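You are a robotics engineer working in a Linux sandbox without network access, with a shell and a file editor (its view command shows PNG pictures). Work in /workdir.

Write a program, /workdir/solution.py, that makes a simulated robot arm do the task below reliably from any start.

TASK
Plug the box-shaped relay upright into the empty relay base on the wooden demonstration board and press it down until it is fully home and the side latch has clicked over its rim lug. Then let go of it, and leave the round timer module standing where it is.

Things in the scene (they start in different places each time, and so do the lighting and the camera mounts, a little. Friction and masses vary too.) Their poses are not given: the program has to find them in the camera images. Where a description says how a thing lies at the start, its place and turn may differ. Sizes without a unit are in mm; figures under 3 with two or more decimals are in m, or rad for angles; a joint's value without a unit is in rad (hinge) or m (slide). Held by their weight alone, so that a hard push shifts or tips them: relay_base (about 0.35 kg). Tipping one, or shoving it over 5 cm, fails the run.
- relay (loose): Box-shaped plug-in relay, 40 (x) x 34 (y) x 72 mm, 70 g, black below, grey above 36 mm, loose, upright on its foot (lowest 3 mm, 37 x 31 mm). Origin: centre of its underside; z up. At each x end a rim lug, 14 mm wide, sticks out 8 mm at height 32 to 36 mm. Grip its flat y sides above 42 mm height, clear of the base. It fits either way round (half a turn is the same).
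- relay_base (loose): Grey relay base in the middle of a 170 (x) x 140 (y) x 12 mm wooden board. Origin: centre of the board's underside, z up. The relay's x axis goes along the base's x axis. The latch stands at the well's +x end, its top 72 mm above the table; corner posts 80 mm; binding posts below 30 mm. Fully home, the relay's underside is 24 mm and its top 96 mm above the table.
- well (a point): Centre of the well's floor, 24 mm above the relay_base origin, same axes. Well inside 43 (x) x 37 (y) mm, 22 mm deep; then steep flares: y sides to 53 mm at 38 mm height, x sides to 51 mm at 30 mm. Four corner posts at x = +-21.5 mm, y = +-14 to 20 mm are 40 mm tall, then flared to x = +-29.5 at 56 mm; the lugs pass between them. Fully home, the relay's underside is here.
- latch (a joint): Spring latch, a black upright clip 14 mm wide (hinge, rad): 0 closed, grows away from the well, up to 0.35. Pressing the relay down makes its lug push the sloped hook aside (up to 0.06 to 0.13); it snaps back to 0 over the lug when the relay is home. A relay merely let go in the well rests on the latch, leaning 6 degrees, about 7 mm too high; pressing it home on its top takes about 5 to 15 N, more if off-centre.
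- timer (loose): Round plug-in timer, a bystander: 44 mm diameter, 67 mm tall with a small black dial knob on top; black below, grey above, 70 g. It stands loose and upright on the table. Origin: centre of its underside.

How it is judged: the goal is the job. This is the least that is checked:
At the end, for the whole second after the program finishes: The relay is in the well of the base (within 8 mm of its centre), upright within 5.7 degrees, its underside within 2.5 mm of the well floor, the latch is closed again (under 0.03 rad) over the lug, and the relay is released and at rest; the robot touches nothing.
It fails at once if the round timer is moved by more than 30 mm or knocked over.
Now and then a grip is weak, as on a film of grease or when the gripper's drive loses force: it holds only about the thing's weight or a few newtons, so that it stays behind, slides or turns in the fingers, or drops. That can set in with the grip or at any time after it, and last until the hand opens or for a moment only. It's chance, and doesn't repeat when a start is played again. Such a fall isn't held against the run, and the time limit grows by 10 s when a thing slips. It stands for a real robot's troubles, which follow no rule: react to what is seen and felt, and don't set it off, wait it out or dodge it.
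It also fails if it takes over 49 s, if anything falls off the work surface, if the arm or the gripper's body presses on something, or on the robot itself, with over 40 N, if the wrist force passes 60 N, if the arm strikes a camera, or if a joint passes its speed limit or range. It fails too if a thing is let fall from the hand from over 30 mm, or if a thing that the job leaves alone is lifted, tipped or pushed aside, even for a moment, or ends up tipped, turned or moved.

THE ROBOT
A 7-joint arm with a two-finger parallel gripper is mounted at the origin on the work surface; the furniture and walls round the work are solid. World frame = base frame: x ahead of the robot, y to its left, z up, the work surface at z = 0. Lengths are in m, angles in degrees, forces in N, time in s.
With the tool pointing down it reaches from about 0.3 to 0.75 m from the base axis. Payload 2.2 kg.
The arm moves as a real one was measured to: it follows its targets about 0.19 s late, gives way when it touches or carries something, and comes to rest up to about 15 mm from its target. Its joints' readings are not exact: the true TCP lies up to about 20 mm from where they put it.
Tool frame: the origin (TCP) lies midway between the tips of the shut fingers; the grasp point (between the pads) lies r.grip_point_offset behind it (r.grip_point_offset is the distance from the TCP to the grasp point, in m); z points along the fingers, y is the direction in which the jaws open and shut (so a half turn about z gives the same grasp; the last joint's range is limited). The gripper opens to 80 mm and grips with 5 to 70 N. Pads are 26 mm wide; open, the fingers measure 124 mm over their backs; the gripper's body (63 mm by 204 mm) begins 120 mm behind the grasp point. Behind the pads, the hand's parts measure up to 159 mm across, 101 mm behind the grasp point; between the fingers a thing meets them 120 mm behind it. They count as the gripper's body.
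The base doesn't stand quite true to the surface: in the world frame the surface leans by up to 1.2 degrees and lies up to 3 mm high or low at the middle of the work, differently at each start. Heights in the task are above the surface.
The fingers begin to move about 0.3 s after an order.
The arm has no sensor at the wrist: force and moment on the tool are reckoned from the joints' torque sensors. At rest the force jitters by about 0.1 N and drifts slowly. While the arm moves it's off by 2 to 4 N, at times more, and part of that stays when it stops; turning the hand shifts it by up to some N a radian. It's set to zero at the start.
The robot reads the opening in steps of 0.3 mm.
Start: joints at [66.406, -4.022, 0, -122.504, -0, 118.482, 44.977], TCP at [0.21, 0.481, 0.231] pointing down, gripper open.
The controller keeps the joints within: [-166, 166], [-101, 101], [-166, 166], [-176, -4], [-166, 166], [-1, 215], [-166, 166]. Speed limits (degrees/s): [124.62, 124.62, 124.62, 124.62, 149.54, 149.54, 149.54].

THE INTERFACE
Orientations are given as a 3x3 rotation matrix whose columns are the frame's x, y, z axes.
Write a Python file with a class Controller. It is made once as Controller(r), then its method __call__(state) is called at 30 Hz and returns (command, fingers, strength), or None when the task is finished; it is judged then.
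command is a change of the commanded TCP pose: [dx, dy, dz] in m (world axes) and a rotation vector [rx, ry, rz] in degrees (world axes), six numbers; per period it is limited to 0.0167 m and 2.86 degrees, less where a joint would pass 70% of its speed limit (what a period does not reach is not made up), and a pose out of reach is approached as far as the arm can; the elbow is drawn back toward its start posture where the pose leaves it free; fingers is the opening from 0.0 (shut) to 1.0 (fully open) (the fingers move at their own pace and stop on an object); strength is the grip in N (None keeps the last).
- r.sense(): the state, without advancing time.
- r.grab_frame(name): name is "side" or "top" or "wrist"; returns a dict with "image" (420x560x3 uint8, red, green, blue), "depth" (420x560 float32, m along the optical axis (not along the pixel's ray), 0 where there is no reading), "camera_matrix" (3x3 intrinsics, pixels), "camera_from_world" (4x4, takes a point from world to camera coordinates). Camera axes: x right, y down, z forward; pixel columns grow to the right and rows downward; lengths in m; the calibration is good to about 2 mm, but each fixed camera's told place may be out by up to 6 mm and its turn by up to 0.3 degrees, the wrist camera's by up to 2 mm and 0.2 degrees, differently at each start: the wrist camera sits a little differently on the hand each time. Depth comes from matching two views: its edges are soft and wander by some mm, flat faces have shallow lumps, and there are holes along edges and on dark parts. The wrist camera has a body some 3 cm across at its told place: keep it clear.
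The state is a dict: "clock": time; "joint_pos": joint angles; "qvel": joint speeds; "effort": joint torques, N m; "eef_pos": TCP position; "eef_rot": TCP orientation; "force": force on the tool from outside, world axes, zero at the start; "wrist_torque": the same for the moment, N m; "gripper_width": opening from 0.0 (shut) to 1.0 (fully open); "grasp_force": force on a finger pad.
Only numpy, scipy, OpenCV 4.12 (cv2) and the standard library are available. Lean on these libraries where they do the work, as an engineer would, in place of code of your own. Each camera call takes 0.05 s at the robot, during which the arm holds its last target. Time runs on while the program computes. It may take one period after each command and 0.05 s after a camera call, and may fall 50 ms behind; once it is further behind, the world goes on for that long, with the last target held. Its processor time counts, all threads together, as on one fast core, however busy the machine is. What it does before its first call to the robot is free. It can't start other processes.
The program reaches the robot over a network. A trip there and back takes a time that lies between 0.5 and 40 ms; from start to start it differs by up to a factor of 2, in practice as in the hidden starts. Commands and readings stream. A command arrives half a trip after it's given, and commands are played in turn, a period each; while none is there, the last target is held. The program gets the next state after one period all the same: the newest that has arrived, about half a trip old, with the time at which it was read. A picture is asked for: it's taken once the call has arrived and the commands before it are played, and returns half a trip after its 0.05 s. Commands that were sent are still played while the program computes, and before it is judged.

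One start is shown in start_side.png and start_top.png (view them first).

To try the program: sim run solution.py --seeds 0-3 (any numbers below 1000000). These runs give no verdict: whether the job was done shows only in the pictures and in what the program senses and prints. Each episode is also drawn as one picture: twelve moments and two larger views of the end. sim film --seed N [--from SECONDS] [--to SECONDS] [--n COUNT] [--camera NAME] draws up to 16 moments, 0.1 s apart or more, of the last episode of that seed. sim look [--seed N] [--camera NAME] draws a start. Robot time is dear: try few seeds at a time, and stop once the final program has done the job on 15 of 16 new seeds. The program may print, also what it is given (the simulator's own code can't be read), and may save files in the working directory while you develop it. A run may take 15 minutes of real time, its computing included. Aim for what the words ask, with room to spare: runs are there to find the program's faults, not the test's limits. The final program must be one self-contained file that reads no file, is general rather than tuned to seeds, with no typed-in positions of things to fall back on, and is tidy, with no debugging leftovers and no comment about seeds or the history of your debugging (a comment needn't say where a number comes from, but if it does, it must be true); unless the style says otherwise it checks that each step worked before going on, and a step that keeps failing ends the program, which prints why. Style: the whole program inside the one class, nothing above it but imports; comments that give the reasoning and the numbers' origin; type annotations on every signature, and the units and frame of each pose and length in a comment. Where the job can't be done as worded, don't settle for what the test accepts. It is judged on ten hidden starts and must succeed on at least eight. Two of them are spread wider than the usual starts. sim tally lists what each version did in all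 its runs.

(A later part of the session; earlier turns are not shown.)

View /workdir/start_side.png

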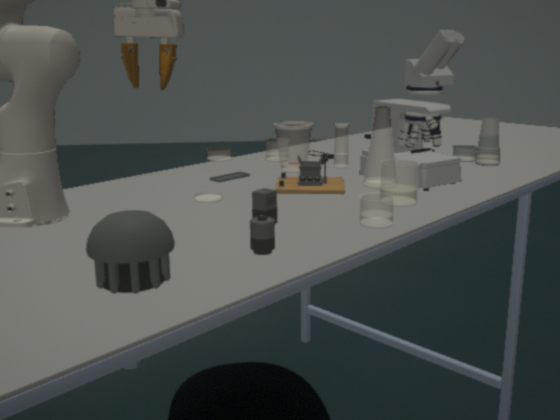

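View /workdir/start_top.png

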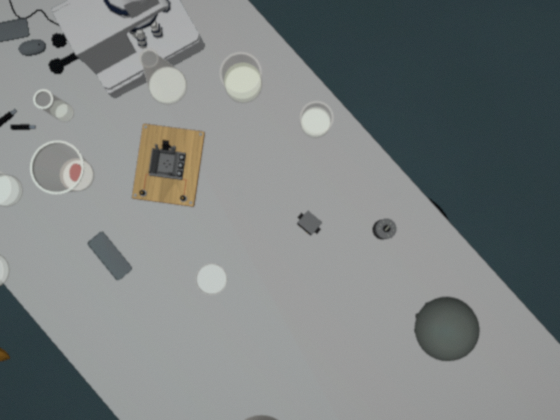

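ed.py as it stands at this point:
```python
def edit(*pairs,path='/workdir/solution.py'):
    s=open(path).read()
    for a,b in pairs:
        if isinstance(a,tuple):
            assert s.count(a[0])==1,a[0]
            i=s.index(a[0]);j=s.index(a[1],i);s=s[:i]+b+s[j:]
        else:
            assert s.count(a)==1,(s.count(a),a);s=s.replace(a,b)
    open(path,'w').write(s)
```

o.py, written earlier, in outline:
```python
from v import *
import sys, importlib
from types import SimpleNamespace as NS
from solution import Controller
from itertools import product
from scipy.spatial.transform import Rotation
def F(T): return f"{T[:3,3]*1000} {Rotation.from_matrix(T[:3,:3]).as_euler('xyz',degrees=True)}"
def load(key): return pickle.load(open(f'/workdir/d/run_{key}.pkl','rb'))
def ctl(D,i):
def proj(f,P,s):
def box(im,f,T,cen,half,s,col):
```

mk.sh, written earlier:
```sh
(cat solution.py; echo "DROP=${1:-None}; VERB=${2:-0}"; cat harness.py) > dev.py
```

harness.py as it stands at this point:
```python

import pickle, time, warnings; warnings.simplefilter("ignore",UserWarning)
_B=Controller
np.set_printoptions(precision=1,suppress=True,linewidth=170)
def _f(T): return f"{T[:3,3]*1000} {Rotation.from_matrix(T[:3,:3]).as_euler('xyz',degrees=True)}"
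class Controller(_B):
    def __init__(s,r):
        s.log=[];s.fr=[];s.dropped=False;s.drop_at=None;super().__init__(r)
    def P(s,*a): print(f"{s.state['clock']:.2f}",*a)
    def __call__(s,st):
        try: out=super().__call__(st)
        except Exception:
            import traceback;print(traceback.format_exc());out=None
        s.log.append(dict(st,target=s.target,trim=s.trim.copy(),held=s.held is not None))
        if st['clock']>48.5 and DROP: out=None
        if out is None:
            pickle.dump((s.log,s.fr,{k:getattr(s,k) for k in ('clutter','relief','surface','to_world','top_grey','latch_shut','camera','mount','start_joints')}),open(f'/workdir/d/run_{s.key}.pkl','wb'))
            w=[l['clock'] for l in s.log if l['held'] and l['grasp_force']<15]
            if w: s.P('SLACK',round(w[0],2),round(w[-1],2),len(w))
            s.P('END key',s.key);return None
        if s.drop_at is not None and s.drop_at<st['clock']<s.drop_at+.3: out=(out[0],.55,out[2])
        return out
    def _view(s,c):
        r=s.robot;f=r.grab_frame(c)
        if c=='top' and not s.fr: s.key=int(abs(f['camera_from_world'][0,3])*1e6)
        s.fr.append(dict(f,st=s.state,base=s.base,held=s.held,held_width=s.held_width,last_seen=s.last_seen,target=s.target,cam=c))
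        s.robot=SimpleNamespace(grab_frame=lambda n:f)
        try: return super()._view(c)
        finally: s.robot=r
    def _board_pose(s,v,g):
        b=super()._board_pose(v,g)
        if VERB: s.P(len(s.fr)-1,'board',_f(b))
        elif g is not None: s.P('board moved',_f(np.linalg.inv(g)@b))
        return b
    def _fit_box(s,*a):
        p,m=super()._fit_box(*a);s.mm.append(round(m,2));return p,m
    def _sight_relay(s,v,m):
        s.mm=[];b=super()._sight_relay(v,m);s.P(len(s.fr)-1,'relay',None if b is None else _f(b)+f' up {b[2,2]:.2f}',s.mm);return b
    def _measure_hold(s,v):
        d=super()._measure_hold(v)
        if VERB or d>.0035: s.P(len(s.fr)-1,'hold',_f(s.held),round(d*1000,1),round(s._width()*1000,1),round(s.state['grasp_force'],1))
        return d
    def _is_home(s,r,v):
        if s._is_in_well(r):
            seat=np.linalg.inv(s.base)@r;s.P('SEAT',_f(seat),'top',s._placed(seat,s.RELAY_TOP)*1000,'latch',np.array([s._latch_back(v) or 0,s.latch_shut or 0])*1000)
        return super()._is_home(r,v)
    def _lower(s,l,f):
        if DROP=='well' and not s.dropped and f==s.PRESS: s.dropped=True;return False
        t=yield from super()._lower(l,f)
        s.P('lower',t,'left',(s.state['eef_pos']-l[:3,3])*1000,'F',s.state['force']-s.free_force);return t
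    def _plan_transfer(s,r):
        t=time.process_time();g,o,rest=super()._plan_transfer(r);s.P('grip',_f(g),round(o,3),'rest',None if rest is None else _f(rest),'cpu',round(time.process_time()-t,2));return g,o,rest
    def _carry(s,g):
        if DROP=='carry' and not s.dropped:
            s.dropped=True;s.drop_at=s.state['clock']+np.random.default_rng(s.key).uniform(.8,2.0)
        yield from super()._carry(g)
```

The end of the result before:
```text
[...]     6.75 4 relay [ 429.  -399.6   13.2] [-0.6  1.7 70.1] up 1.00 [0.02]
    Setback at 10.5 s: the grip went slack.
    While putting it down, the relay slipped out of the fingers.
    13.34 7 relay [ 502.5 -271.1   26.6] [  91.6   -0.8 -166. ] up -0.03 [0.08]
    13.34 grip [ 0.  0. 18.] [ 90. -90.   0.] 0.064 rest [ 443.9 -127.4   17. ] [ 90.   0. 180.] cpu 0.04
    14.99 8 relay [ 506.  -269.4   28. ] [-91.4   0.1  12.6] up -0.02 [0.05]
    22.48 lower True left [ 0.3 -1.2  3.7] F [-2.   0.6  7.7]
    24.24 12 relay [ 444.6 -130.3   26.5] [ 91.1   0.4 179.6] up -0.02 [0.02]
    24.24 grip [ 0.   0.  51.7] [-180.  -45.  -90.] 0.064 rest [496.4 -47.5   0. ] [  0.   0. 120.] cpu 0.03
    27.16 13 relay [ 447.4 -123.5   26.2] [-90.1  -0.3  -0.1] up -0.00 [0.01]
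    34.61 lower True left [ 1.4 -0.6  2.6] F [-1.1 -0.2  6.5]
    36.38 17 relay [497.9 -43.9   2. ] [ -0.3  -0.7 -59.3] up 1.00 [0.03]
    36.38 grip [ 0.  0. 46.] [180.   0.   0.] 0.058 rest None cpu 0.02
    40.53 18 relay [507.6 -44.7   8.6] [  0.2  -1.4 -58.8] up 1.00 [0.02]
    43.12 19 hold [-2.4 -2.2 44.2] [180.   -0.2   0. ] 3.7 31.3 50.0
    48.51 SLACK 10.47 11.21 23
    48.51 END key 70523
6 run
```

```bash
cd /workdir; sed -n '/-- vision/,/-- poses/p' solution.py; python3 - <<'E'
import ast
s=open('solution.py').read();t=ast.parse(s)
print([type(n).__name__ for n in t.body])
for n in ast.walk(t):
    if isinstance(n,ast.FunctionDef):
        if n.returns is None or any(a.annotation is None and a.arg not in('self','cls') for a in n.args.args): print('unannotated',n.name)
        if s.count(n.name)<2: print('unused',n.name)
print([i+1 for i,l in enumerate(s.split('\n')) if len(l)>110])
E
```

```bash
cd /workdir; python3 - <<'E'
from ed import edit
edit(("        return out\n","        if DROP=='weak' and s.yielding and s.held is not None: out=(out[0],34.0/80,5.)\n        return out\n"),path='harness.py')
E
sh mk.sh "'weak'" 0; sim run dev.py --seeds 30 | grep -v -E "drawn"
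```

```text
    # ------------------------------------------------------------------ vision

    def _view(self, camera: str) -> SimpleNamespace:
        """Takes a picture and refits the table. Per pixel: points (m), rays (m per m of depth) and
        heights (m), in the world frame for the top camera and the arm frame for the wrist's."""
        frame = self.robot.grab_frame(camera)
        depth, matrix = frame["depth"], frame["camera_matrix"]
        pose = np.linalg.inv(frame["camera_from_world"])
        rows, columns = np.indices(depth.shape, dtype=np.float32)
        rays = cv2.transform(cv2.merge([columns, rows, np.ones_like(rows)]),
                             pose[:3, :3] @ np.linalg.inv(matrix))
        points = rays * depth[..., None] + pose[:3, 3].astype(np.float32)
        valid = depth > 0
        hsv = cv2.cvtColor(frame["image"], cv2.COLOR_RGB2HSV)
        # The wood was seen at hues of 14 to 19 and saturations over 80; the fingers are orange too.
        orange = cv2.inRange(hsv, (5, 55, 35), (32, 255, 255)) > 0

        sample = points[::5, ::5][(valid & ~orange)[::5, ::5]].astype(float)
        design, plane = np.c_[sample[:, :2], np.ones(len(sample))], np.zeros(3)
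        for band in (0.045, 0.015, 0.008, 0.005, 0.003):  # m: from the frames' error down to the noise
            flat = np.abs(sample[:, 2] - design @ plane) < band
            if flat.sum() < 200:
                raise self.Setback(f"the {camera} camera does not see the table")
            plane = np.linalg.lstsq(design[flat], sample[flat, 2], rcond=None)[0]
        self.table = self._pose((0, 0, plane[2]), (plane[1], -plane[0], 0))

        # Soft edges hang in the air. They show as a depth slope of over 2.5 (68 degrees).
        square = np.ones((3, 3), np.uint8)
        calm = cv2.medianBlur(depth, 3)
        spread = cv2.dilate(calm, square) - cv2.erode(np.where(calm > 0, calm, np.float32(9)), square)
        # The picture is newer than the last state, so it tells better where the tool was.
        tool = pose @ np.linalg.inv(self.camera) if camera == "wrist" else self._tool()
        return SimpleNamespace(
            points=points, rays=rays, eye=pose[:3, 3], depth=depth, valid=valid, orange=orange,
            grey=hsv[..., 2], smooth=valid & (spread < 2 * 2.5 * depth / matrix[0, 0]), tool=tool,
            height=cv2.transform(points, np.linalg.inv(self.table)[2:3]),
            ahead=cv2.transform(points, np.linalg.inv(tool)[2:3]) > 0.006)  # beyond the finger tips

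    def _spot_relay(self, view: SimpleNamespace) -> np.ndarray:
        """The middle of the standing relay's top (m, world frame), from the top camera."""
        labels, _ = ndimage.label(ndimage.binary_closing(view.valid & (view.height > 0.040)))
        found = []
        for label, window in enumerate(ndimage.find_objects(labels), 1):
            blob = (labels[window] == label) & view.valid[window]
            if blob.sum() < 100:  # the relay covers about 300 pixels
                continue
            points, heights = view.points[window][blob], view.height[window][blob]
            top = np.percentile(heights, 70)  # m
            face = points[heights > top - 0.012]
            short, long = sorted(cv2.minAreaRect(face[:, :2].copy())[1])  # m
            inner = view.grey[window][blob][np.linalg.norm((points - face.mean(0))[:, :2], axis=1) < 0.011]
            if len(inner) < 30 or abs(top - self.RELAY_TOP[2]) > 0.012 or short < 0.022 or long > 0.055:
                continue
            # The timer's top was seen 10 mm lower, and its knob half as bright; the relay's is plain.
            plainness = np.percentile(inner, 5) / max(np.percentile(inner, 80), 1)
            if plainness > 0.75:
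                found.append((abs(top - self.RELAY_TOP[2]) / 0.010 - 2 * plainness, label, face.mean(0)))
        if not found:
            raise self.Setback("the top camera shows no relay")
        return min(found)[2].astype(float)

    def _board_pose(self, view: SimpleNamespace, guess: np.ndarray | None) -> np.ndarray:
        """The base's pose from the board's outline, sharper in colour than in depth.

        Both it and the guess are in the view's frame. Without a guess, +x may be either end.
        """
        level = view.valid & (np.abs(view.height - self.BOARD_TOP) < 0.008)
        labels, count = ndimage.label(cv2.dilate((view.orange & level).astype(np.uint8), np.ones((5, 5))))
        if count == 0:
            raise self.Setback("the board is not in view")
        wood = view.orange & level & (labels == 1 + np.argmax(np.bincount(labels.ravel())[1:]))
        height = float(np.median(view.height[wood]))  # m
        if guess is None:
            middle, sides, degrees = cv2.minAreaRect(view.points[wood][:, :2].copy())
            yaw = np.radians(degrees + 90 * (sides[0] < sides[1]))
            guess = self._pose((*middle, 0), (0, 0, yaw))
        top = self._on_table(guess[:3, 3], guess[:3, 0]) @ self._pose((0, 0, height))  # pose

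        # Pixels on both sides of the colour edge, except where something taller cuts the wood off.
        edge = cv2.morphologyEx(view.orange.astype(np.uint8), cv2.MORPH_GRADIENT, np.ones((3, 3))) > 0
        tall = cv2.dilate((view.valid & (view.height > 0.022)).astype(np.uint8), np.ones((9, 9))) > 0
        rays, eye = view.rays[edge & ~tall] @ top[:3, :3], self._local(top, view.eye)
        outline = eye - rays * eye[2] / rays[:, 2:]  # m, in the plane and frame of top

        def misfit(change: np.ndarray, points: np.ndarray) -> np.ndarray:
            """Distances (m) to the rim of a board moved by x, y (m) and yaw (rad) in top's frame."""
            local = self._local(self._pose((*change[:2], 0), (0, 0, change[2])), points)
            return (np.abs(local[:, :2]) - self.BOARD_HALF).max(1)

        change = np.zeros(3)
        for band in (0.020, 0.003):  # m: first room for a shifted board, then only its true rim
            rim = outline[np.abs(misfit(change, outline)) < band][::2]
            if len(rim) < 100:
                raise self.Setback("the board's outline does not match its size")
            change = least_squares(misfit, change, args=(rim,), loss="cauchy", f_scale=band / 3,
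                                   x_scale=(0.001, 0.001, 0.01), max_nfev=20, gtol=None).x
        return top @ self._pose((*change[:2], -self.BOARD_TOP), (0, 0, change[2]))

    def _latch_back(self, view: SimpleNamespace) -> float | None:
        """How far out the latch's top reaches (m, base x); None if it gives no depth."""
        near = view.smooth & (np.abs(view.height - 0.068) < 0.010)
        points = self._local(self.base, view.points[near])  # m, base frame
        latch = points[(np.abs(points[:, 1]) < 0.006) & (np.abs(points[:, 0] - 0.045) < 0.022)]
        return float(np.percentile(latch[:, 0], 98)) if len(latch) > 20 else None

    def _sight_relay(self, view: SimpleNamespace, tolerance: float) -> np.ndarray | None:
        """The relay's pose (arm frame), if the view shows it with no more mismatch than this.

        It is the one thing that the height maps leave out.
        """
        new = view.smooth & view.ahead & ~view.orange & (view.height > 0.018)
        new[new] = view.height[new] > self._obstacle_height(view.points[new]) + 0.006
        labels, _ = ndimage.label(new)
        pixel = np.linalg.norm(view.rays[0, 1] - view.rays[0, 0])  # m per m of depth
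        found = []
        for label, window in enumerate(ndimage.find_objects(labels), 1):
            blob = labels[window] == label
            area = ((pixel * view.depth[window][blob]) ** 2).sum()  # m^2
            # The relay's faces measure 1360 to 2880 mm^2; on the posts its top is 152 mm high.
            if 500e-6 < area < 5000e-6 and view.height[window][blob].max() < 0.160:
                middle = view.points[window][blob].mean(0)
                found.append((np.linalg.norm((middle - self.last_seen)[:2]), label, middle))
        for _, _, middle in sorted(found)[:3]:
            # Take in the lugs and other faces too: the relay's half diagonal is 45 mm.
            mask = new.copy()
            mask[new] = np.linalg.norm(view.points[new] - middle, axis=1) < 0.052
            relay, mismatch = self._fit_box(view, mask)
            if mismatch < tolerance:
                relay = self._right_way_up(view, mask, relay)
                # Standing on the table it is square to it, whatever the lumps on its small top suggest.
                if relay[:3, 2] @ self.table[:3, 2] > np.cos(np.radians(4)) and self._height(relay) < 0.003:
                    relay = self._on_table(self._placed(relay, self.RELAY_TOP), relay[:3, 0])
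                self.last_seen = self._placed(relay, self.RELAY_MIDDLE)
                return relay
        return None

    def _fit_box(self, view: SimpleNamespace, mask: np.ndarray) -> tuple[np.ndarray, float]:
        """The pose (arm frame) of a relay lying any way up at these pixels, and its mismatch."""
        points = view.points[mask].astype(float)  # m, arm frame
        # Its largest flat face, by random sample consensus, and that face's edges give the box's axes.
        sample = points[::len(points) // 500 + 1]
        a, b, c = sample[np.random.default_rng(0).integers(len(sample), size=(3, 100))]
        normals = np.cross(b - a, c - a)
        flat = (np.abs(sample @ normals.T - (a * normals).sum(1)) < 0.001 * np.linalg.norm(normals, axis=1))
        inliers = sample[flat[:, np.argmax(flat.sum(0))]]
        face = self._pose(inliers.mean(0))  # pose, arm frame; z toward the camera
        along, _, normal = np.linalg.svd(inliers - face[:3, 3], full_matrices=False)[2]
        normal = normal * np.sign(normal @ (view.eye - face[:3, 3]))
        face[:3, :3] = np.c_[along, np.cross(normal, along), normal]
        local = self._local(face, points)
        middle, _, degrees = cv2.minAreaRect(local[np.abs(local[:, 2]) < 0.0015, :2].astype(np.float32))
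        face = face @ self._pose((*middle, 0), (0, 0, np.radians(degrees)))

        # Try each way of naming those axes, and keep the one whose depth picture matches best.
        poses = []
        for x, z in permutations(np.eye(3), 2):
            box = np.eye(4)  # pose of the relay's middle, face frame
            box[:3, :3] = np.c_[x, np.cross(z, x), z]
            box[2, 3] = -np.abs(box[2, :3]) @ self.RELAY_HALF
            poses.append(face @ box @ self._pose(-self.RELAY_MIDDLE))
        mismatches = [self._mismatch(view, mask, pose) for pose in poses]
        # A whole face gives the turn to about 1.5 degrees, better than a fit to the surface does.
        # That fit is needed where part of the face is hidden.
        if min(mismatches) > 0.10:
            refined = [self._refine(pose, sample, np.eye(6)) for pose in poses]
            poses += refined
            mismatches += [self._mismatch(view, mask, pose) for pose in refined]
        return poses[int(np.argmin(mismatches))], min(mismatches)

    def _right_way_up(self, view: SimpleNamespace, mask: np.ndarray, relay: np.ndarray) -> np.ndarray:
        """The pose (arm frame), or the same end for end: the shape hardly tells, but the foot is black."""
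        # Only the face that looks most upward counts, since upright faces lie in shade.
        axis = int(np.argmax(np.abs(relay[2, :3])))
        points = self._local(relay, view.points[mask]) - self.RELAY_MIDDLE  # m, relay axes
        lit = np.sign(relay[2, axis]) * points[:, axis] > self.RELAY_HALF[axis] - 0.002
        grey, along = view.grey[mask][lit], points[lit, 2]
        if len(grey) == 0:
            return relay
        if self.top_grey is None:  # at first sight it stands upright
            self.top_grey = float(np.median(grey))
        # Grey and black part halfway between the two halves, or else at half the top's brightness.
        halves = [np.median(half) for half in (grey[along > 0.004], grey[along < -0.004]) if len(half) > 50]
        parting = np.mean(halves) if len(halves) == 2 else self.top_grey / 2
        if np.mean((grey > parting) == (along > 0)) >= 0.5:
            return relay
        return relay @ self._pose(self.RELAY_TOP, (np.pi, 0, 0))

    def _measure_hold(self, view: SimpleNamespace) -> float:
        """Updates the relay's pose in the hand; returns how far its foot has moved there (m)."""
        points = self._local(view.tool, view.points[view.smooth & ~view.orange & (view.depth < 0.27)])
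        # Within the relay's width, and within 25 mm of where it was (m, tool frame).
        points = points[np.abs(points[:, 1]) < self.held_width / 2 + 0.004]
        arm = self._placed(view.tool, points)
        points = points[(self._local(self.table, arm)[:, 2] > self._obstacle_height(arm) + 0.006)
                        & (self._relay_distance(self._local(self.held, points)) < 0.025)]
        if len(points) < 200:
            raise self.Setback("the relay is not to be seen between the fingers")
        # Between flat pads it can shift, and turn about tool y only.
        before = self.held
        self.held = self._refine(before, points[::len(points) // 800 + 1], np.eye(6)[[0, 1, 2, 4]])
        return float(np.linalg.norm((self.held - before)[:3, 3]))

    def _refine(self, pose: np.ndarray, points: np.ndarray, freedoms: np.ndarray) -> np.ndarray:
        """Fits a relay pose to points (m, same frame); it moves along the rows of freedoms only."""
        middle = pose @ self._pose(self.RELAY_MIDDLE)
        basis = freedoms * np.repeat((0.001, 0.03), 3)  # m, rad: either moves a corner about 1 mm

        def misfit(amounts: np.ndarray) -> np.ndarray:
            """Distances to the surface in mm, and a weak pull that holds what the points leave free."""
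            local = self._local(self._nudged(middle, amounts @ basis), points) + self.RELAY_MIDDLE
            return np.r_[1000 * self._relay_distance(local), 0.05 * amounts]

        amounts = np.zeros(len(basis))
        for loss in ("soft_l1", "cauchy"):  # the first draws it in from afar, the second sheds strays
            amounts = least_squares(misfit, amounts, loss=loss, max_nfev=15, ftol=1e-3).x
        middle = self._nudged(middle, amounts @ basis)
        # With its soft edges cut away a face is up to 6 mm too small, and fits anywhere within
        # that play: centre it. A side that carries points of its own is placed by those.
        local = self._local(middle, points)  # m, from the relay's middle along its axes
        local = local[np.abs((np.abs(local) - self.RELAY_HALF).max(1)) < 0.0015]
        if len(local) > 50:
            low, high = np.percentile(local, (1, 99), axis=0)
            loose = ((high - low > 2 * self.RELAY_HALF - 0.006)
                     & ((np.abs(local) > self.RELAY_HALF - 0.0015).mean(0) < 0.15))
            middle = middle @ self._pose(loose * (low + high) / 2)
        return middle @ self._pose(-self.RELAY_MIDDLE)

    def _relay_distance(self, points: np.ndarray) -> np.ndarray:
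        """Signed distances (m) of points (m, relay frame) from the relay's surface."""
        beyond = np.array([np.abs(points - centre) - half for centre, half in self.RELAY_BOXES])
        return (np.linalg.norm(np.maximum(beyond, 0), axis=2) + np.minimum(beyond.max(2), 0)).min(0)

    def _mismatch(self, view: SimpleNamespace, mask: np.ndarray, pose: np.ndarray) -> float:
        """Pixels that speak against a relay at this pose (arm frame), as a share of the mask's:
        those of the mask off its surface, and those where the camera sees right through it."""
        stray = np.abs(self._relay_distance(self._local(pose, view.points[mask][::4]))) > 0.0015
        column, row, width, height = cv2.boundingRect(mask.astype(np.uint8))
        window = np.s_[max(row - 50, 0):row + height + 50:2, max(column - 50, 0):column + width + 50:2]
        rays, eye = view.rays[window] @ pose[:3, :3] + 1e-12, self._local(pose, view.eye)
        through = np.zeros(rays.shape[:2], bool)
        for centre, half in self.RELAY_BOXES:
            entry = ((centre - np.sign(rays) * half - eye) / rays).max(2)  # m of depth
            leave = ((centre + np.sign(rays) * half - eye) / rays).min(2)
            through |= (entry < leave) & view.smooth[window] & (view.depth[window] > entry + 0.005)
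        return float((stray.sum() + through.sum()) / len(stray))

    # ------------------------------------------------------------------ poses
['ImportFrom', 'ImportFrom', 'ImportFrom', 'ImportFrom', 'ImportFrom', 'Import', 'Import', 'ImportFrom', 'ImportFrom', 'ImportFrom', 'ClassDef']
unused __init__
unused __call__
[]
```

```text
seed 30: ran (23.62 s)
  peaks (forces smoothed over 0.04 s; joint_speed as a share of its limit): {'wrist_N': 28.56, 'joint_speed': 0.27}
  printed:
    3.43 2 relay [542.4 -52.7   8.6] [ -0.1  -2.7 -14.8] up 1.00 [0.04]
    3.43 3 relay [542.2 -52.7   8.7] [ -0.1  -2.7 -14.1] up 1.00 [0.05]
    3.43 grip [ 0.  0. 46.] [180.   0.   0.] 0.058 rest None cpu 0.02
    4.73 4 relay [541.7 -53.2   7.9] [ -0.4  -2.8 -13. ] up 1.00 [0.03]
    10.02 board moved [-1.1 -4.1 -1. ] [-0.5 -0.1 -0. ]
    12.80 lower False left [-0.3  0.1 -1.1] F [-0.7  1.2  3.4]
    13.37 lower False left [-0.1  0.4 -1.1] F [-0.3  0.8  2.9]
    16.40 board moved [0.2 2.7 1.4] [0.2 0.  0.1]
    16.40 8 relay [561.4 110.8  38.5] [   0.9    9.1 -175.4] up 0.99 [0.04]
    16.40 SEAT [ 2.7 -0.9 29.8] [   0.1    6.4 -178.3] top [ -5.3  -1.  101.4] latch [43.1 41.8]
    20.38 lower True left [-1.   0.8  6.9] F [-7.4 -0.2 26.3]
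    22.22 board moved [4.2 0.1 0. ] [ 0.   0.  -0.2]
    22.22 9 relay [564.5 111.6  32.8] [-0.4 -2.4  1.7] up 1.00 [0.03]
    22.22 SEAT [ 1.4 -0.3 24. ] [ 0.3  0.3 -1. ] top [ 1.9 -0.7 96. ] latch [42.8 41.8]
    Done: the relay is home and the latch is shut.
    22.22 SLACK 11.33 13.7 72
    22.22 END key 50956
1 run
```

```bash
cd /workdir; python3 - <<'E'
from ed import edit
edit(('self._pose((0, 0, height))  # pose\n',"self._pose((0, 0, height))  # pose, view's frame\n"))
E
sim run solution.py --seeds 100-107; sim run solution.py --seeds 108-115
```

```text
seed 100: ran (19.04 s, 0.05 s of it while the program computed)
  peaks (forces smoothed over 0.04 s; joint_speed as a share of its limit): {'wrist_N': 21.56, 'joint_speed': 0.56}
  printed:
    Done: the relay is home and the latch is shut.
seed 101: ran (20.77 s, 0.05 s of it while the program computed)
  peaks (forces smoothed over 0.04 s; joint_speed as a share of its limit): {'wrist_N': 21.41, 'joint_speed': 0.49}
  printed:
    Done: the relay is home and the latch is shut.
seed 102: ran (19.33 s)
  peaks (forces smoothed over 0.04 s; joint_speed as a share of its limit): {'wrist_N': 21.21, 'joint_speed': 0.56}
  printed:
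    Done: the relay is home and the latch is shut.
seed 103: ran (20.3 s)
  peaks (forces smoothed over 0.04 s; joint_speed as a share of its limit): {'wrist_N': 22.89, 'joint_speed': 0.44}
  printed:
    Done: the relay is home and the latch is shut.
seed 104: ran (21.3 s)
  peaks (forces smoothed over 0.04 s; joint_speed as a share of its limit): {'wrist_N': 24.11, 'joint_speed': 0.45}
  printed:
    Done: the relay is home and the latch is shut.
seed 105: ran (20.9 s)
  peaks (forces smoothed over 0.04 s; joint_speed as a share of its limit): {'wrist_N': 22.19, 'joint_speed': 0.5}
  printed:
    Done: the relay is home and the latch is shut.
seed 106: ran (20.23 s)
  peaks (forces smoothed over 0.04 s; joint_speed as a share of its limit): {'wrist_N': 25.52, 'joint_speed': 0.27}
  printed:
    Done: the relay is home and the latch is shut.
seed 107: ran (21.6 s)
  peaks (forces smoothed over 0.04 s; joint_speed as a share of its limit): {'wrist_N': 25.69, 'joint_speed': 0.52}
  printed:
    Done: the relay is home and the latch is shut.
seed 100 drawn, picture: /workdir/pics/film_53_100.png
seed 101 drawn, picture: /workdir/pics/film_53_101.png
seed 102 drawn, picture: /workdir/pics/film_53_102.png
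seed 103 drawn, picture: /workdir/pics/film_53_103.png
seed 104 drawn, picture: /workdir/pics/film_53_104.png
seed 105 drawn, picture: /workdir/pics/film_53_105.png
seed 106 drawn, picture: /workdir/pics/film_53_106.png
seed 107 drawn, picture: /workdir/pics/film_53_107.png
8 run
seed 108: ran (21.44 s)
  peaks (forces smoothed over 0.04 s; joint_speed as a share of its limit): {'wrist_N': 23.42, 'joint_speed': 0.49}
  printed:
    Done: the relay is home and the latch is shut.
seed 109: ran (19.8 s)
  peaks (forces smoothed over 0.04 s; joint_speed as a share of its limit): {'wrist_N': 22.34, 'joint_speed': 0.26}
  printed:
    Done: the relay is home and the latch is shut.
seed 110: ran (20.6 s)
  peaks (forces smoothed over 0.04 s; joint_speed as a share of its limit): {'wrist_N': 23.34, 'joint_speed': 0.55}
  printed:
    Done: the relay is home and the latch is shut.
seed 111: ran (18.96 s)
  peaks (forces smoothed over 0.04 s; joint_speed as a share of its limit): {'wrist_N': 25.05, 'joint_speed': 0.45}
  printed:
    Done: the relay is home and the latch is shut.
seed 112: ran (19.67 s)
  peaks (forces smoothed over 0.04 s; joint_speed as a share of its limit): {'wrist_N': 23.32, 'joint_speed': 0.44}
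  printed:
    Done: the relay is home and the latch is shut.
seed 113: ran (19.79 s)
  peaks (forces smoothed over 0.04 s; joint_speed as a share of its limit): {'wrist_N': 22.83, 'joint_speed': 0.51}
  printed:
    Done: the relay is home and the latch is shut.
seed 114: ran (19.15 s)
  peaks (forces smoothed over 0.04 s; joint_speed as a share of its limit): {'wrist_N': 24.86, 'joint_speed': 0.38}
  printed:
    Done: the relay is home and the latch is shut.
seed 115: ran (19.06 s)
  peaks (forces smoothed over 0.04 s; joint_speed as a share of its limit): {'wrist_N': 23.61, 'joint_speed': 0.45}
  printed:
    Done: the relay is home and the latch is shut.
seed 108 drawn, picture: /workdir/pics/film_61_108.png
seed 109 drawn, picture: /workdir/pics/film_61_109.png
seed 110 drawn, picture: /workdir/pics/film_61_110.png
seed 111 drawn, picture: /workdir/pics/film_61_111.png
seed 112 drawn, picture: /workdir/pics/film_61_112.png
seed 113 drawn, picture: /workdir/pics/film_61_113.png
seed 114 drawn, picture: /workdir/pics/film_61_114.png
seed 115 drawn, picture: /workdir/pics/film_61_115.png
8 run
```

```bash
cd /workdir; python3 - <<'E'
import cv2,glob,numpy as np
I=[cv2.imread(glob.glob(f'pics/film_*_{s}.png')[0]) for s in range(100,116)]
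W=[cv2.resize(i[675:,:600],(440,330),interpolation=cv2.INTER_AREA) for i in I]
cv2.imwrite('a.png',np.vstack([np.hstack(W[k:k+4]) for k in range(0,16,4)]))
S=[cv2.resize(np.vstack([i[60:160,30:250],i[510:610,930:1150]]),None,fx=2,fy=2) for i in I]
cv2.imwrite('b.png',np.vstack([np.hstack(S[k:k+4]) for k in range(0,16,4)]))
E
sim tally
```

View /workdir/a.png

View /workdir/b.png

```text
versions 1-1: 2 runs
version 2, probe0.py: 10 runs, on seeds 2-11; peak wrist force 0 N, highest fall 0 mm, largest shift of a thing to be left alone 0 mm
version 3, probe1.py: 1 runs, on seeds 4; peak wrist force 16 N, highest fall 0 mm, largest shift of a thing to be left alone 2 mm
version 4, dev.py: 2 runs, on seeds 0-1; peak wrist force 25 N, highest fall 28 mm, largest shift of a thing to be left alone 0 mm
version 5, dev.py: 3 runs, on seeds 1-3; peak wrist force 18 N, highest fall 0 mm, largest shift of a thing to be left alone 0 mm
version 6, servo_test.py: 2 runs, on seeds 3-4; peak wrist force 2 N, highest fall 0 mm, largest shift of a thing to be left alone 0 mm
version 7, dev.py: 4 runs, on seeds 4-7; peak wrist force 24 N, highest fall 66 mm, largest shift of a thing to be left alone 0 mm
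version 8, dev.py: 4 runs, on seeds 4-5,7-8; peak wrist force 23 N, highest fall 34 mm, largest shift of a thing to be left alone 0 mm
version 9, dev.py: 2 runs, on seeds 9-10; peak wrist force 31 N, highest fall 5 mm, largest shift of a thing to be left alone 0 mm
version 10, dev.py: 8 runs, on seeds 11-18; peak wrist force 24 N, highest fall 0 mm, largest shift of a thing to be left alone 0 mm
version 11, dev.py: 6 runs, on seeds 20-25; peak wrist force 25 N, highest fall 85 mm, largest shift of a thing to be left alone 13 mm
version 12, dev.py: 1 runs, on seeds 30; peak wrist force 29 N, highest fall 9 mm, largest shift of a thing to be left alone 0 mm
version 13, solution.py as it stands: 16 runs, on seeds 100-115; peak wrist force 26 N, highest fall 0 mm, largest shift of a thing to be left alone 0 mm
```

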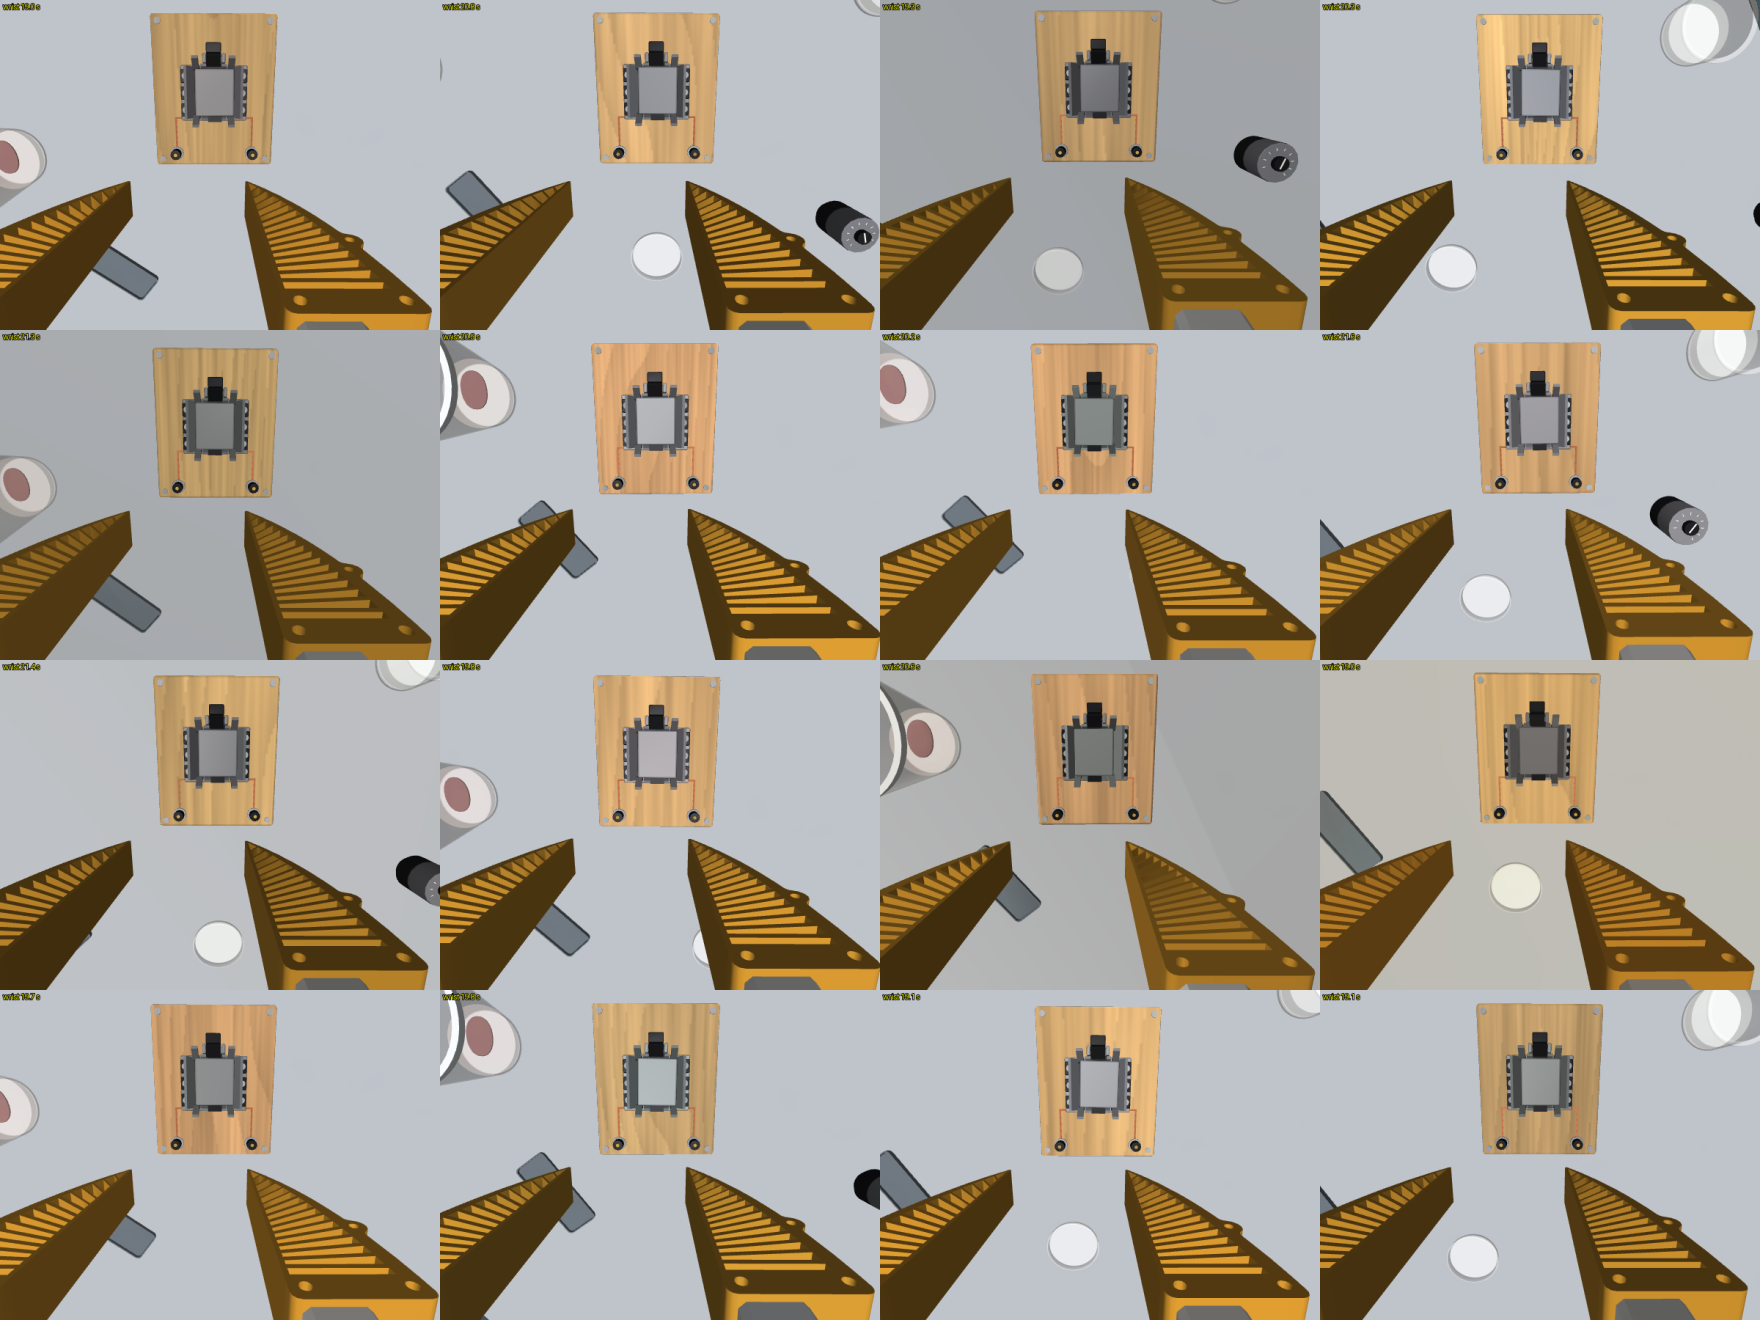

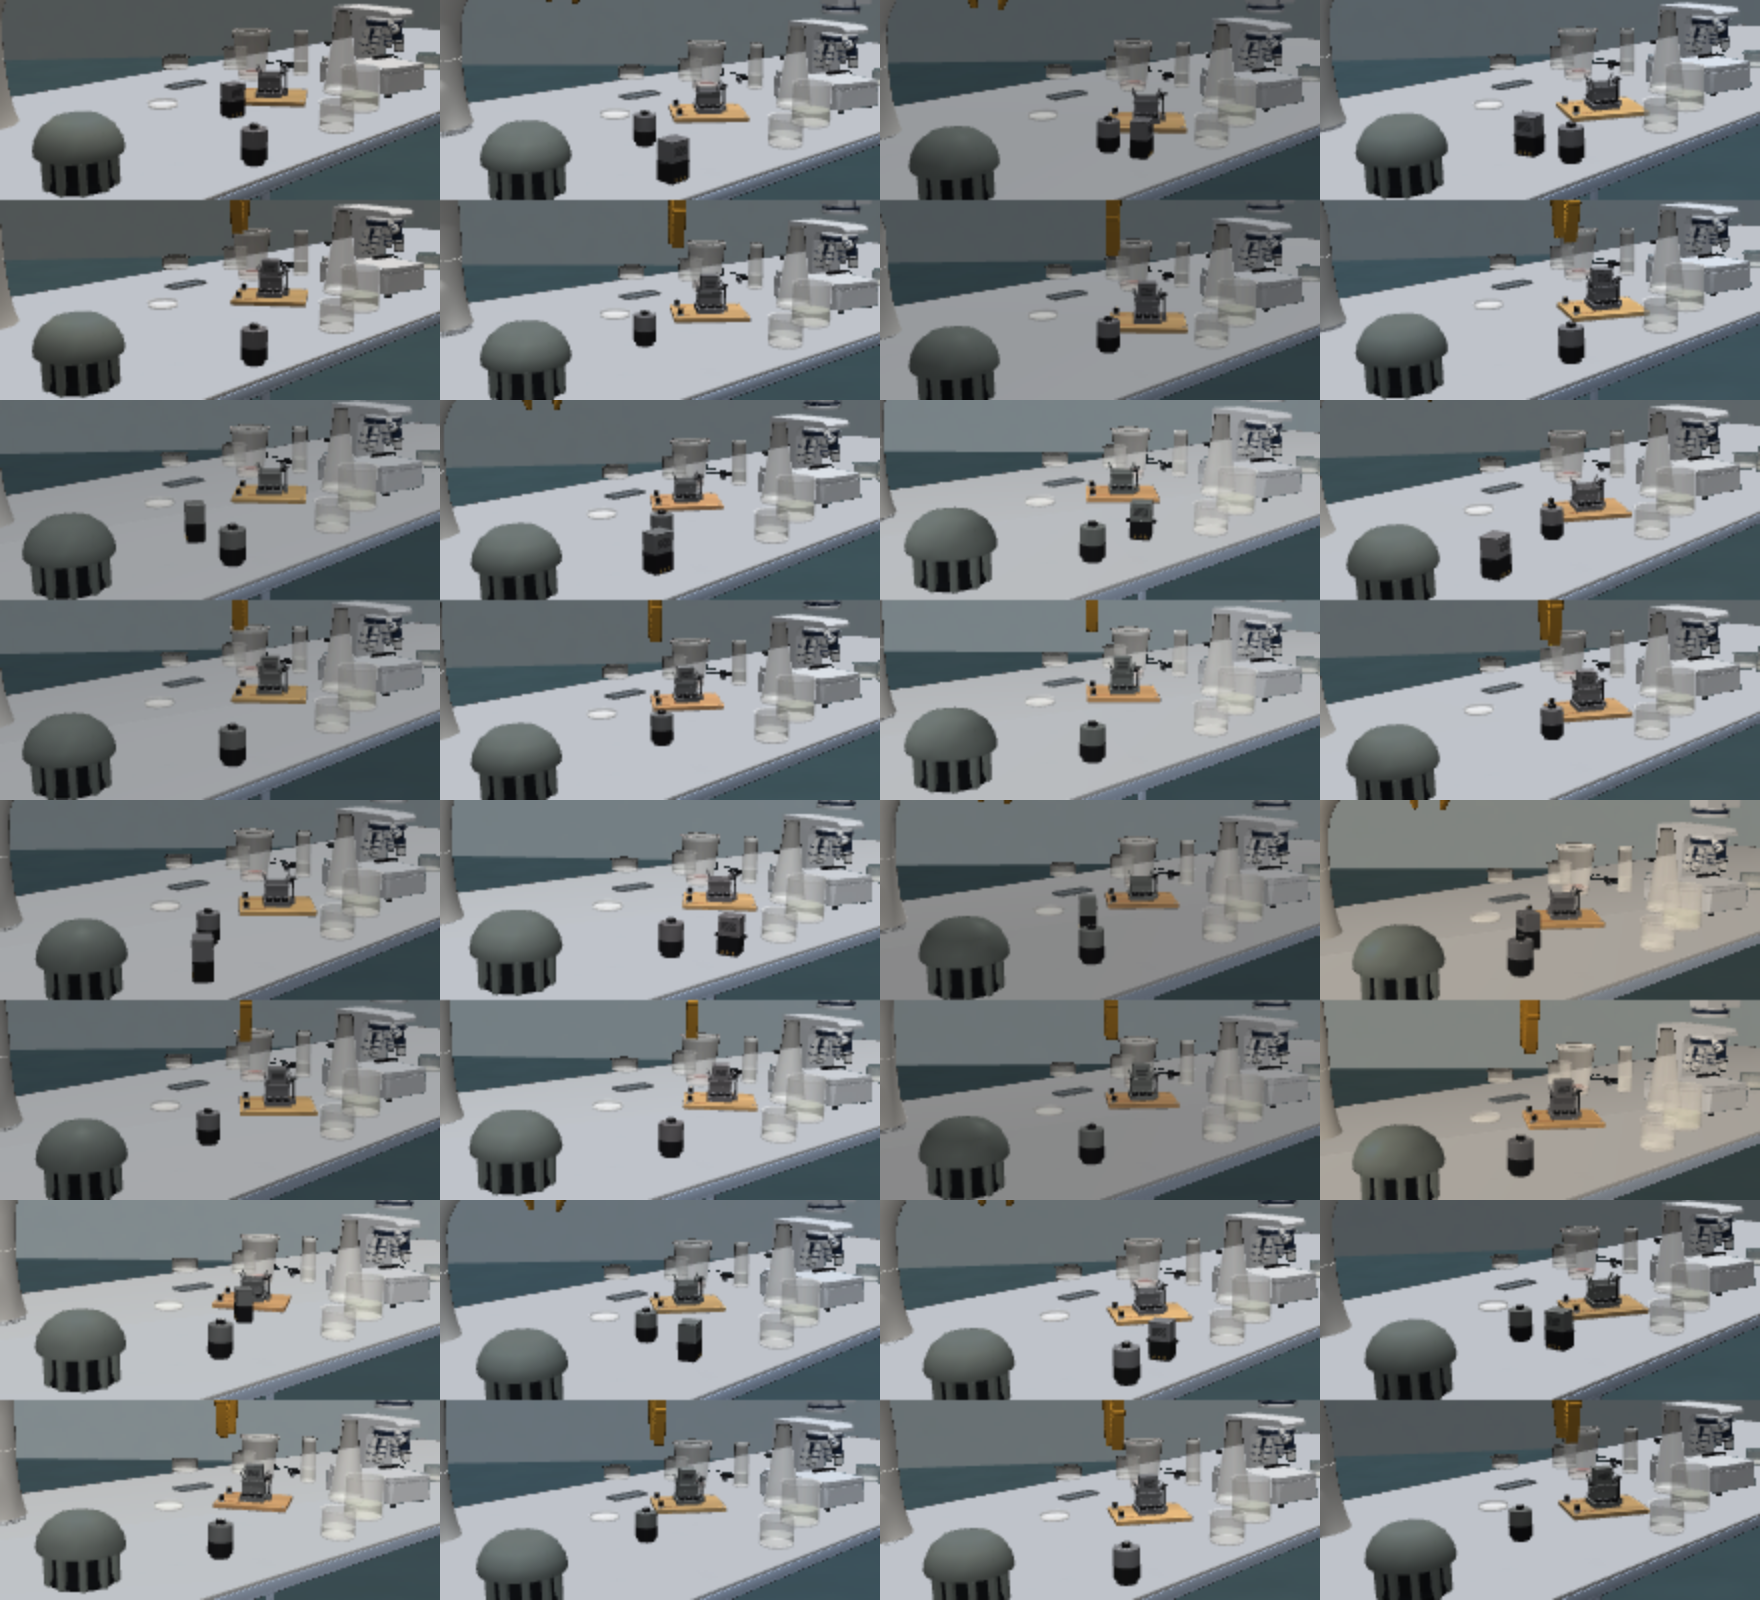

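```bash
cd /workdir; python3 - <<'E'
from o import *
from scipy import ndimage as ndi
for seed,k in zip(range(20,26),(55354,64099,51044,78312,29093,70523)):
    D=load(k);out=[]
    for i in range(1,len(D[1])):
        c,f,v=ctl(D,i)
        L,n=ndi.label(v.smooth&v.ahead&~v.orange&(abs(v.height-.0605)<.002))
        for j,w in enumerate(ndi.find_objects(L),1):
            P=v.points[w][L[w]==j]
            if len(P)<500: continue
            ce,r=cv2.minEnclosingCircle(P[:,:2]*1000)
            if 19<r<24: out.append(f"{f['st']['clock']:.0f}s({ce[0]:.0f},{ce[1]:.0f}){'*' if v.tool[2,2]>-.97 else ''}")
    print(seed,*out)
E
```

```text
20 4s(488,-315) 4s(488,-315) 6s(489,-317) 8s(488,-318)
21
22 4s(484,-284) 4s(484,-284) 6s(485,-283) 9s(484,-283) 13s(489,-284) 20s(486,-283)* 23s(488,-284)*
23 5s(462,-90) 5s(463,-90)
24 3s(520,-105) 15s(517,-110) 19s(503,-110)* 22s(503,-108)* 22s(503,-109)* 36s(511,-110) 40s(520,-108) 46s(520,-106)
25 5s(460,-184) 5s(460,-184) 13s(463,-176) 24s(468,-171) 41s(474,-165) 44s(474,-165) 46s(473,-164)
```

```bash
cd /workdir; sim film --seed 25 --from 10.4 --to 24 --n 16 --camera wrist; sim film --seed 25 --from 24 --to 38 --n 16 --camera side; python3 - <<'E'
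from o import *
D=load(70523)
for i in (2,7,12):
    c,f,v=ctl(D,i);print(c.to_world[:2]*1000)
c,f,v=ctl(D,7)
for x in np.arange(.52,.38,-.01): print(round(x,2),''.join('#' if c._obstacle_height(np.array([[x,y,0]]))[0]>0 else '.' for y in np.arange(-.05,-.3,-.005)))
E
```

```text
picture: /workdir/pics/part_0_25.png
picture: /workdir/pics/part_1_25.png
[[972.4 -16.5   0.   -1.4]
 [ 16.5 972.4   0.   -9.6]]
[[972.4 -16.5   0.   -1.4]
 [ 16.5 972.4   0.   -9.6]]
[[972.4 -16.5   0.   -1.4]
 [ 16.5 972.4   0.   -9.6]]
0.52 .........................................####.....
0.51 ..................................................
0.5 ..................................................
0.49 ......................###########.................
0.48 ....................##############................
0.47 ...................###############................
0.46 ...................###############................
0.45 ....................##############................
0.44 .......................#########..................
0.43 .........................####.....................
0.42 ..................................................
0.41 ..................................................
0.4 ..................................................
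0.39 ..................................................
0.38 ..................................................
```

View /workdir/pics/part_0_25.png

View /workdir/pics/part_1_25.png

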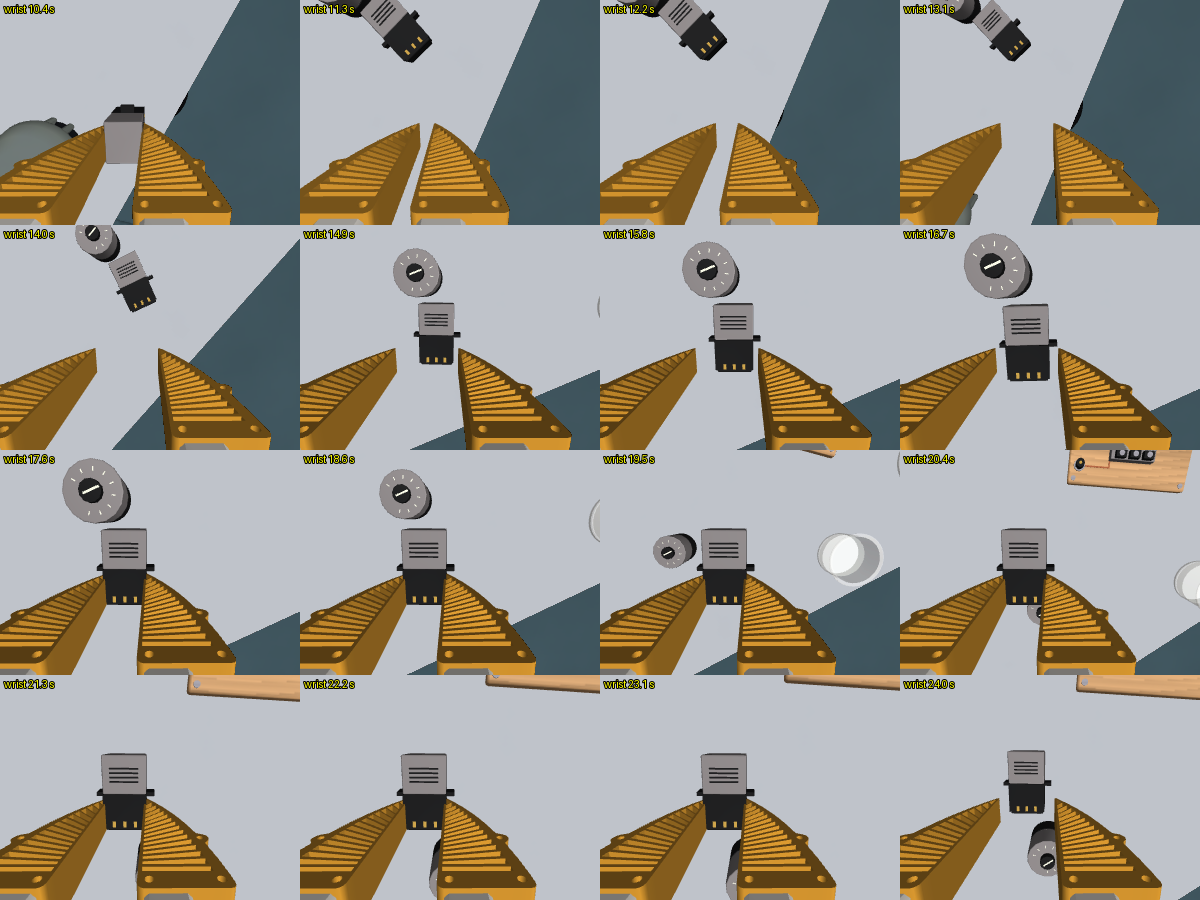

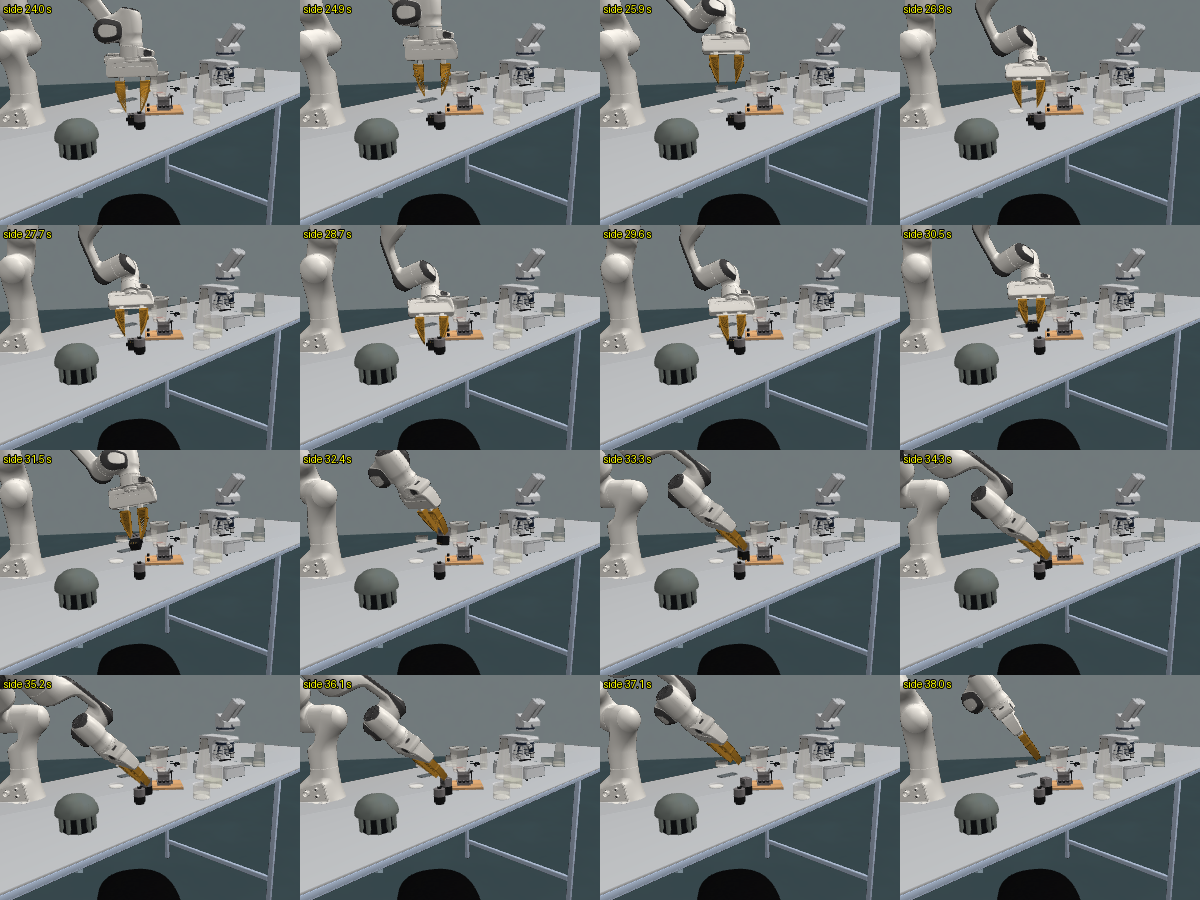

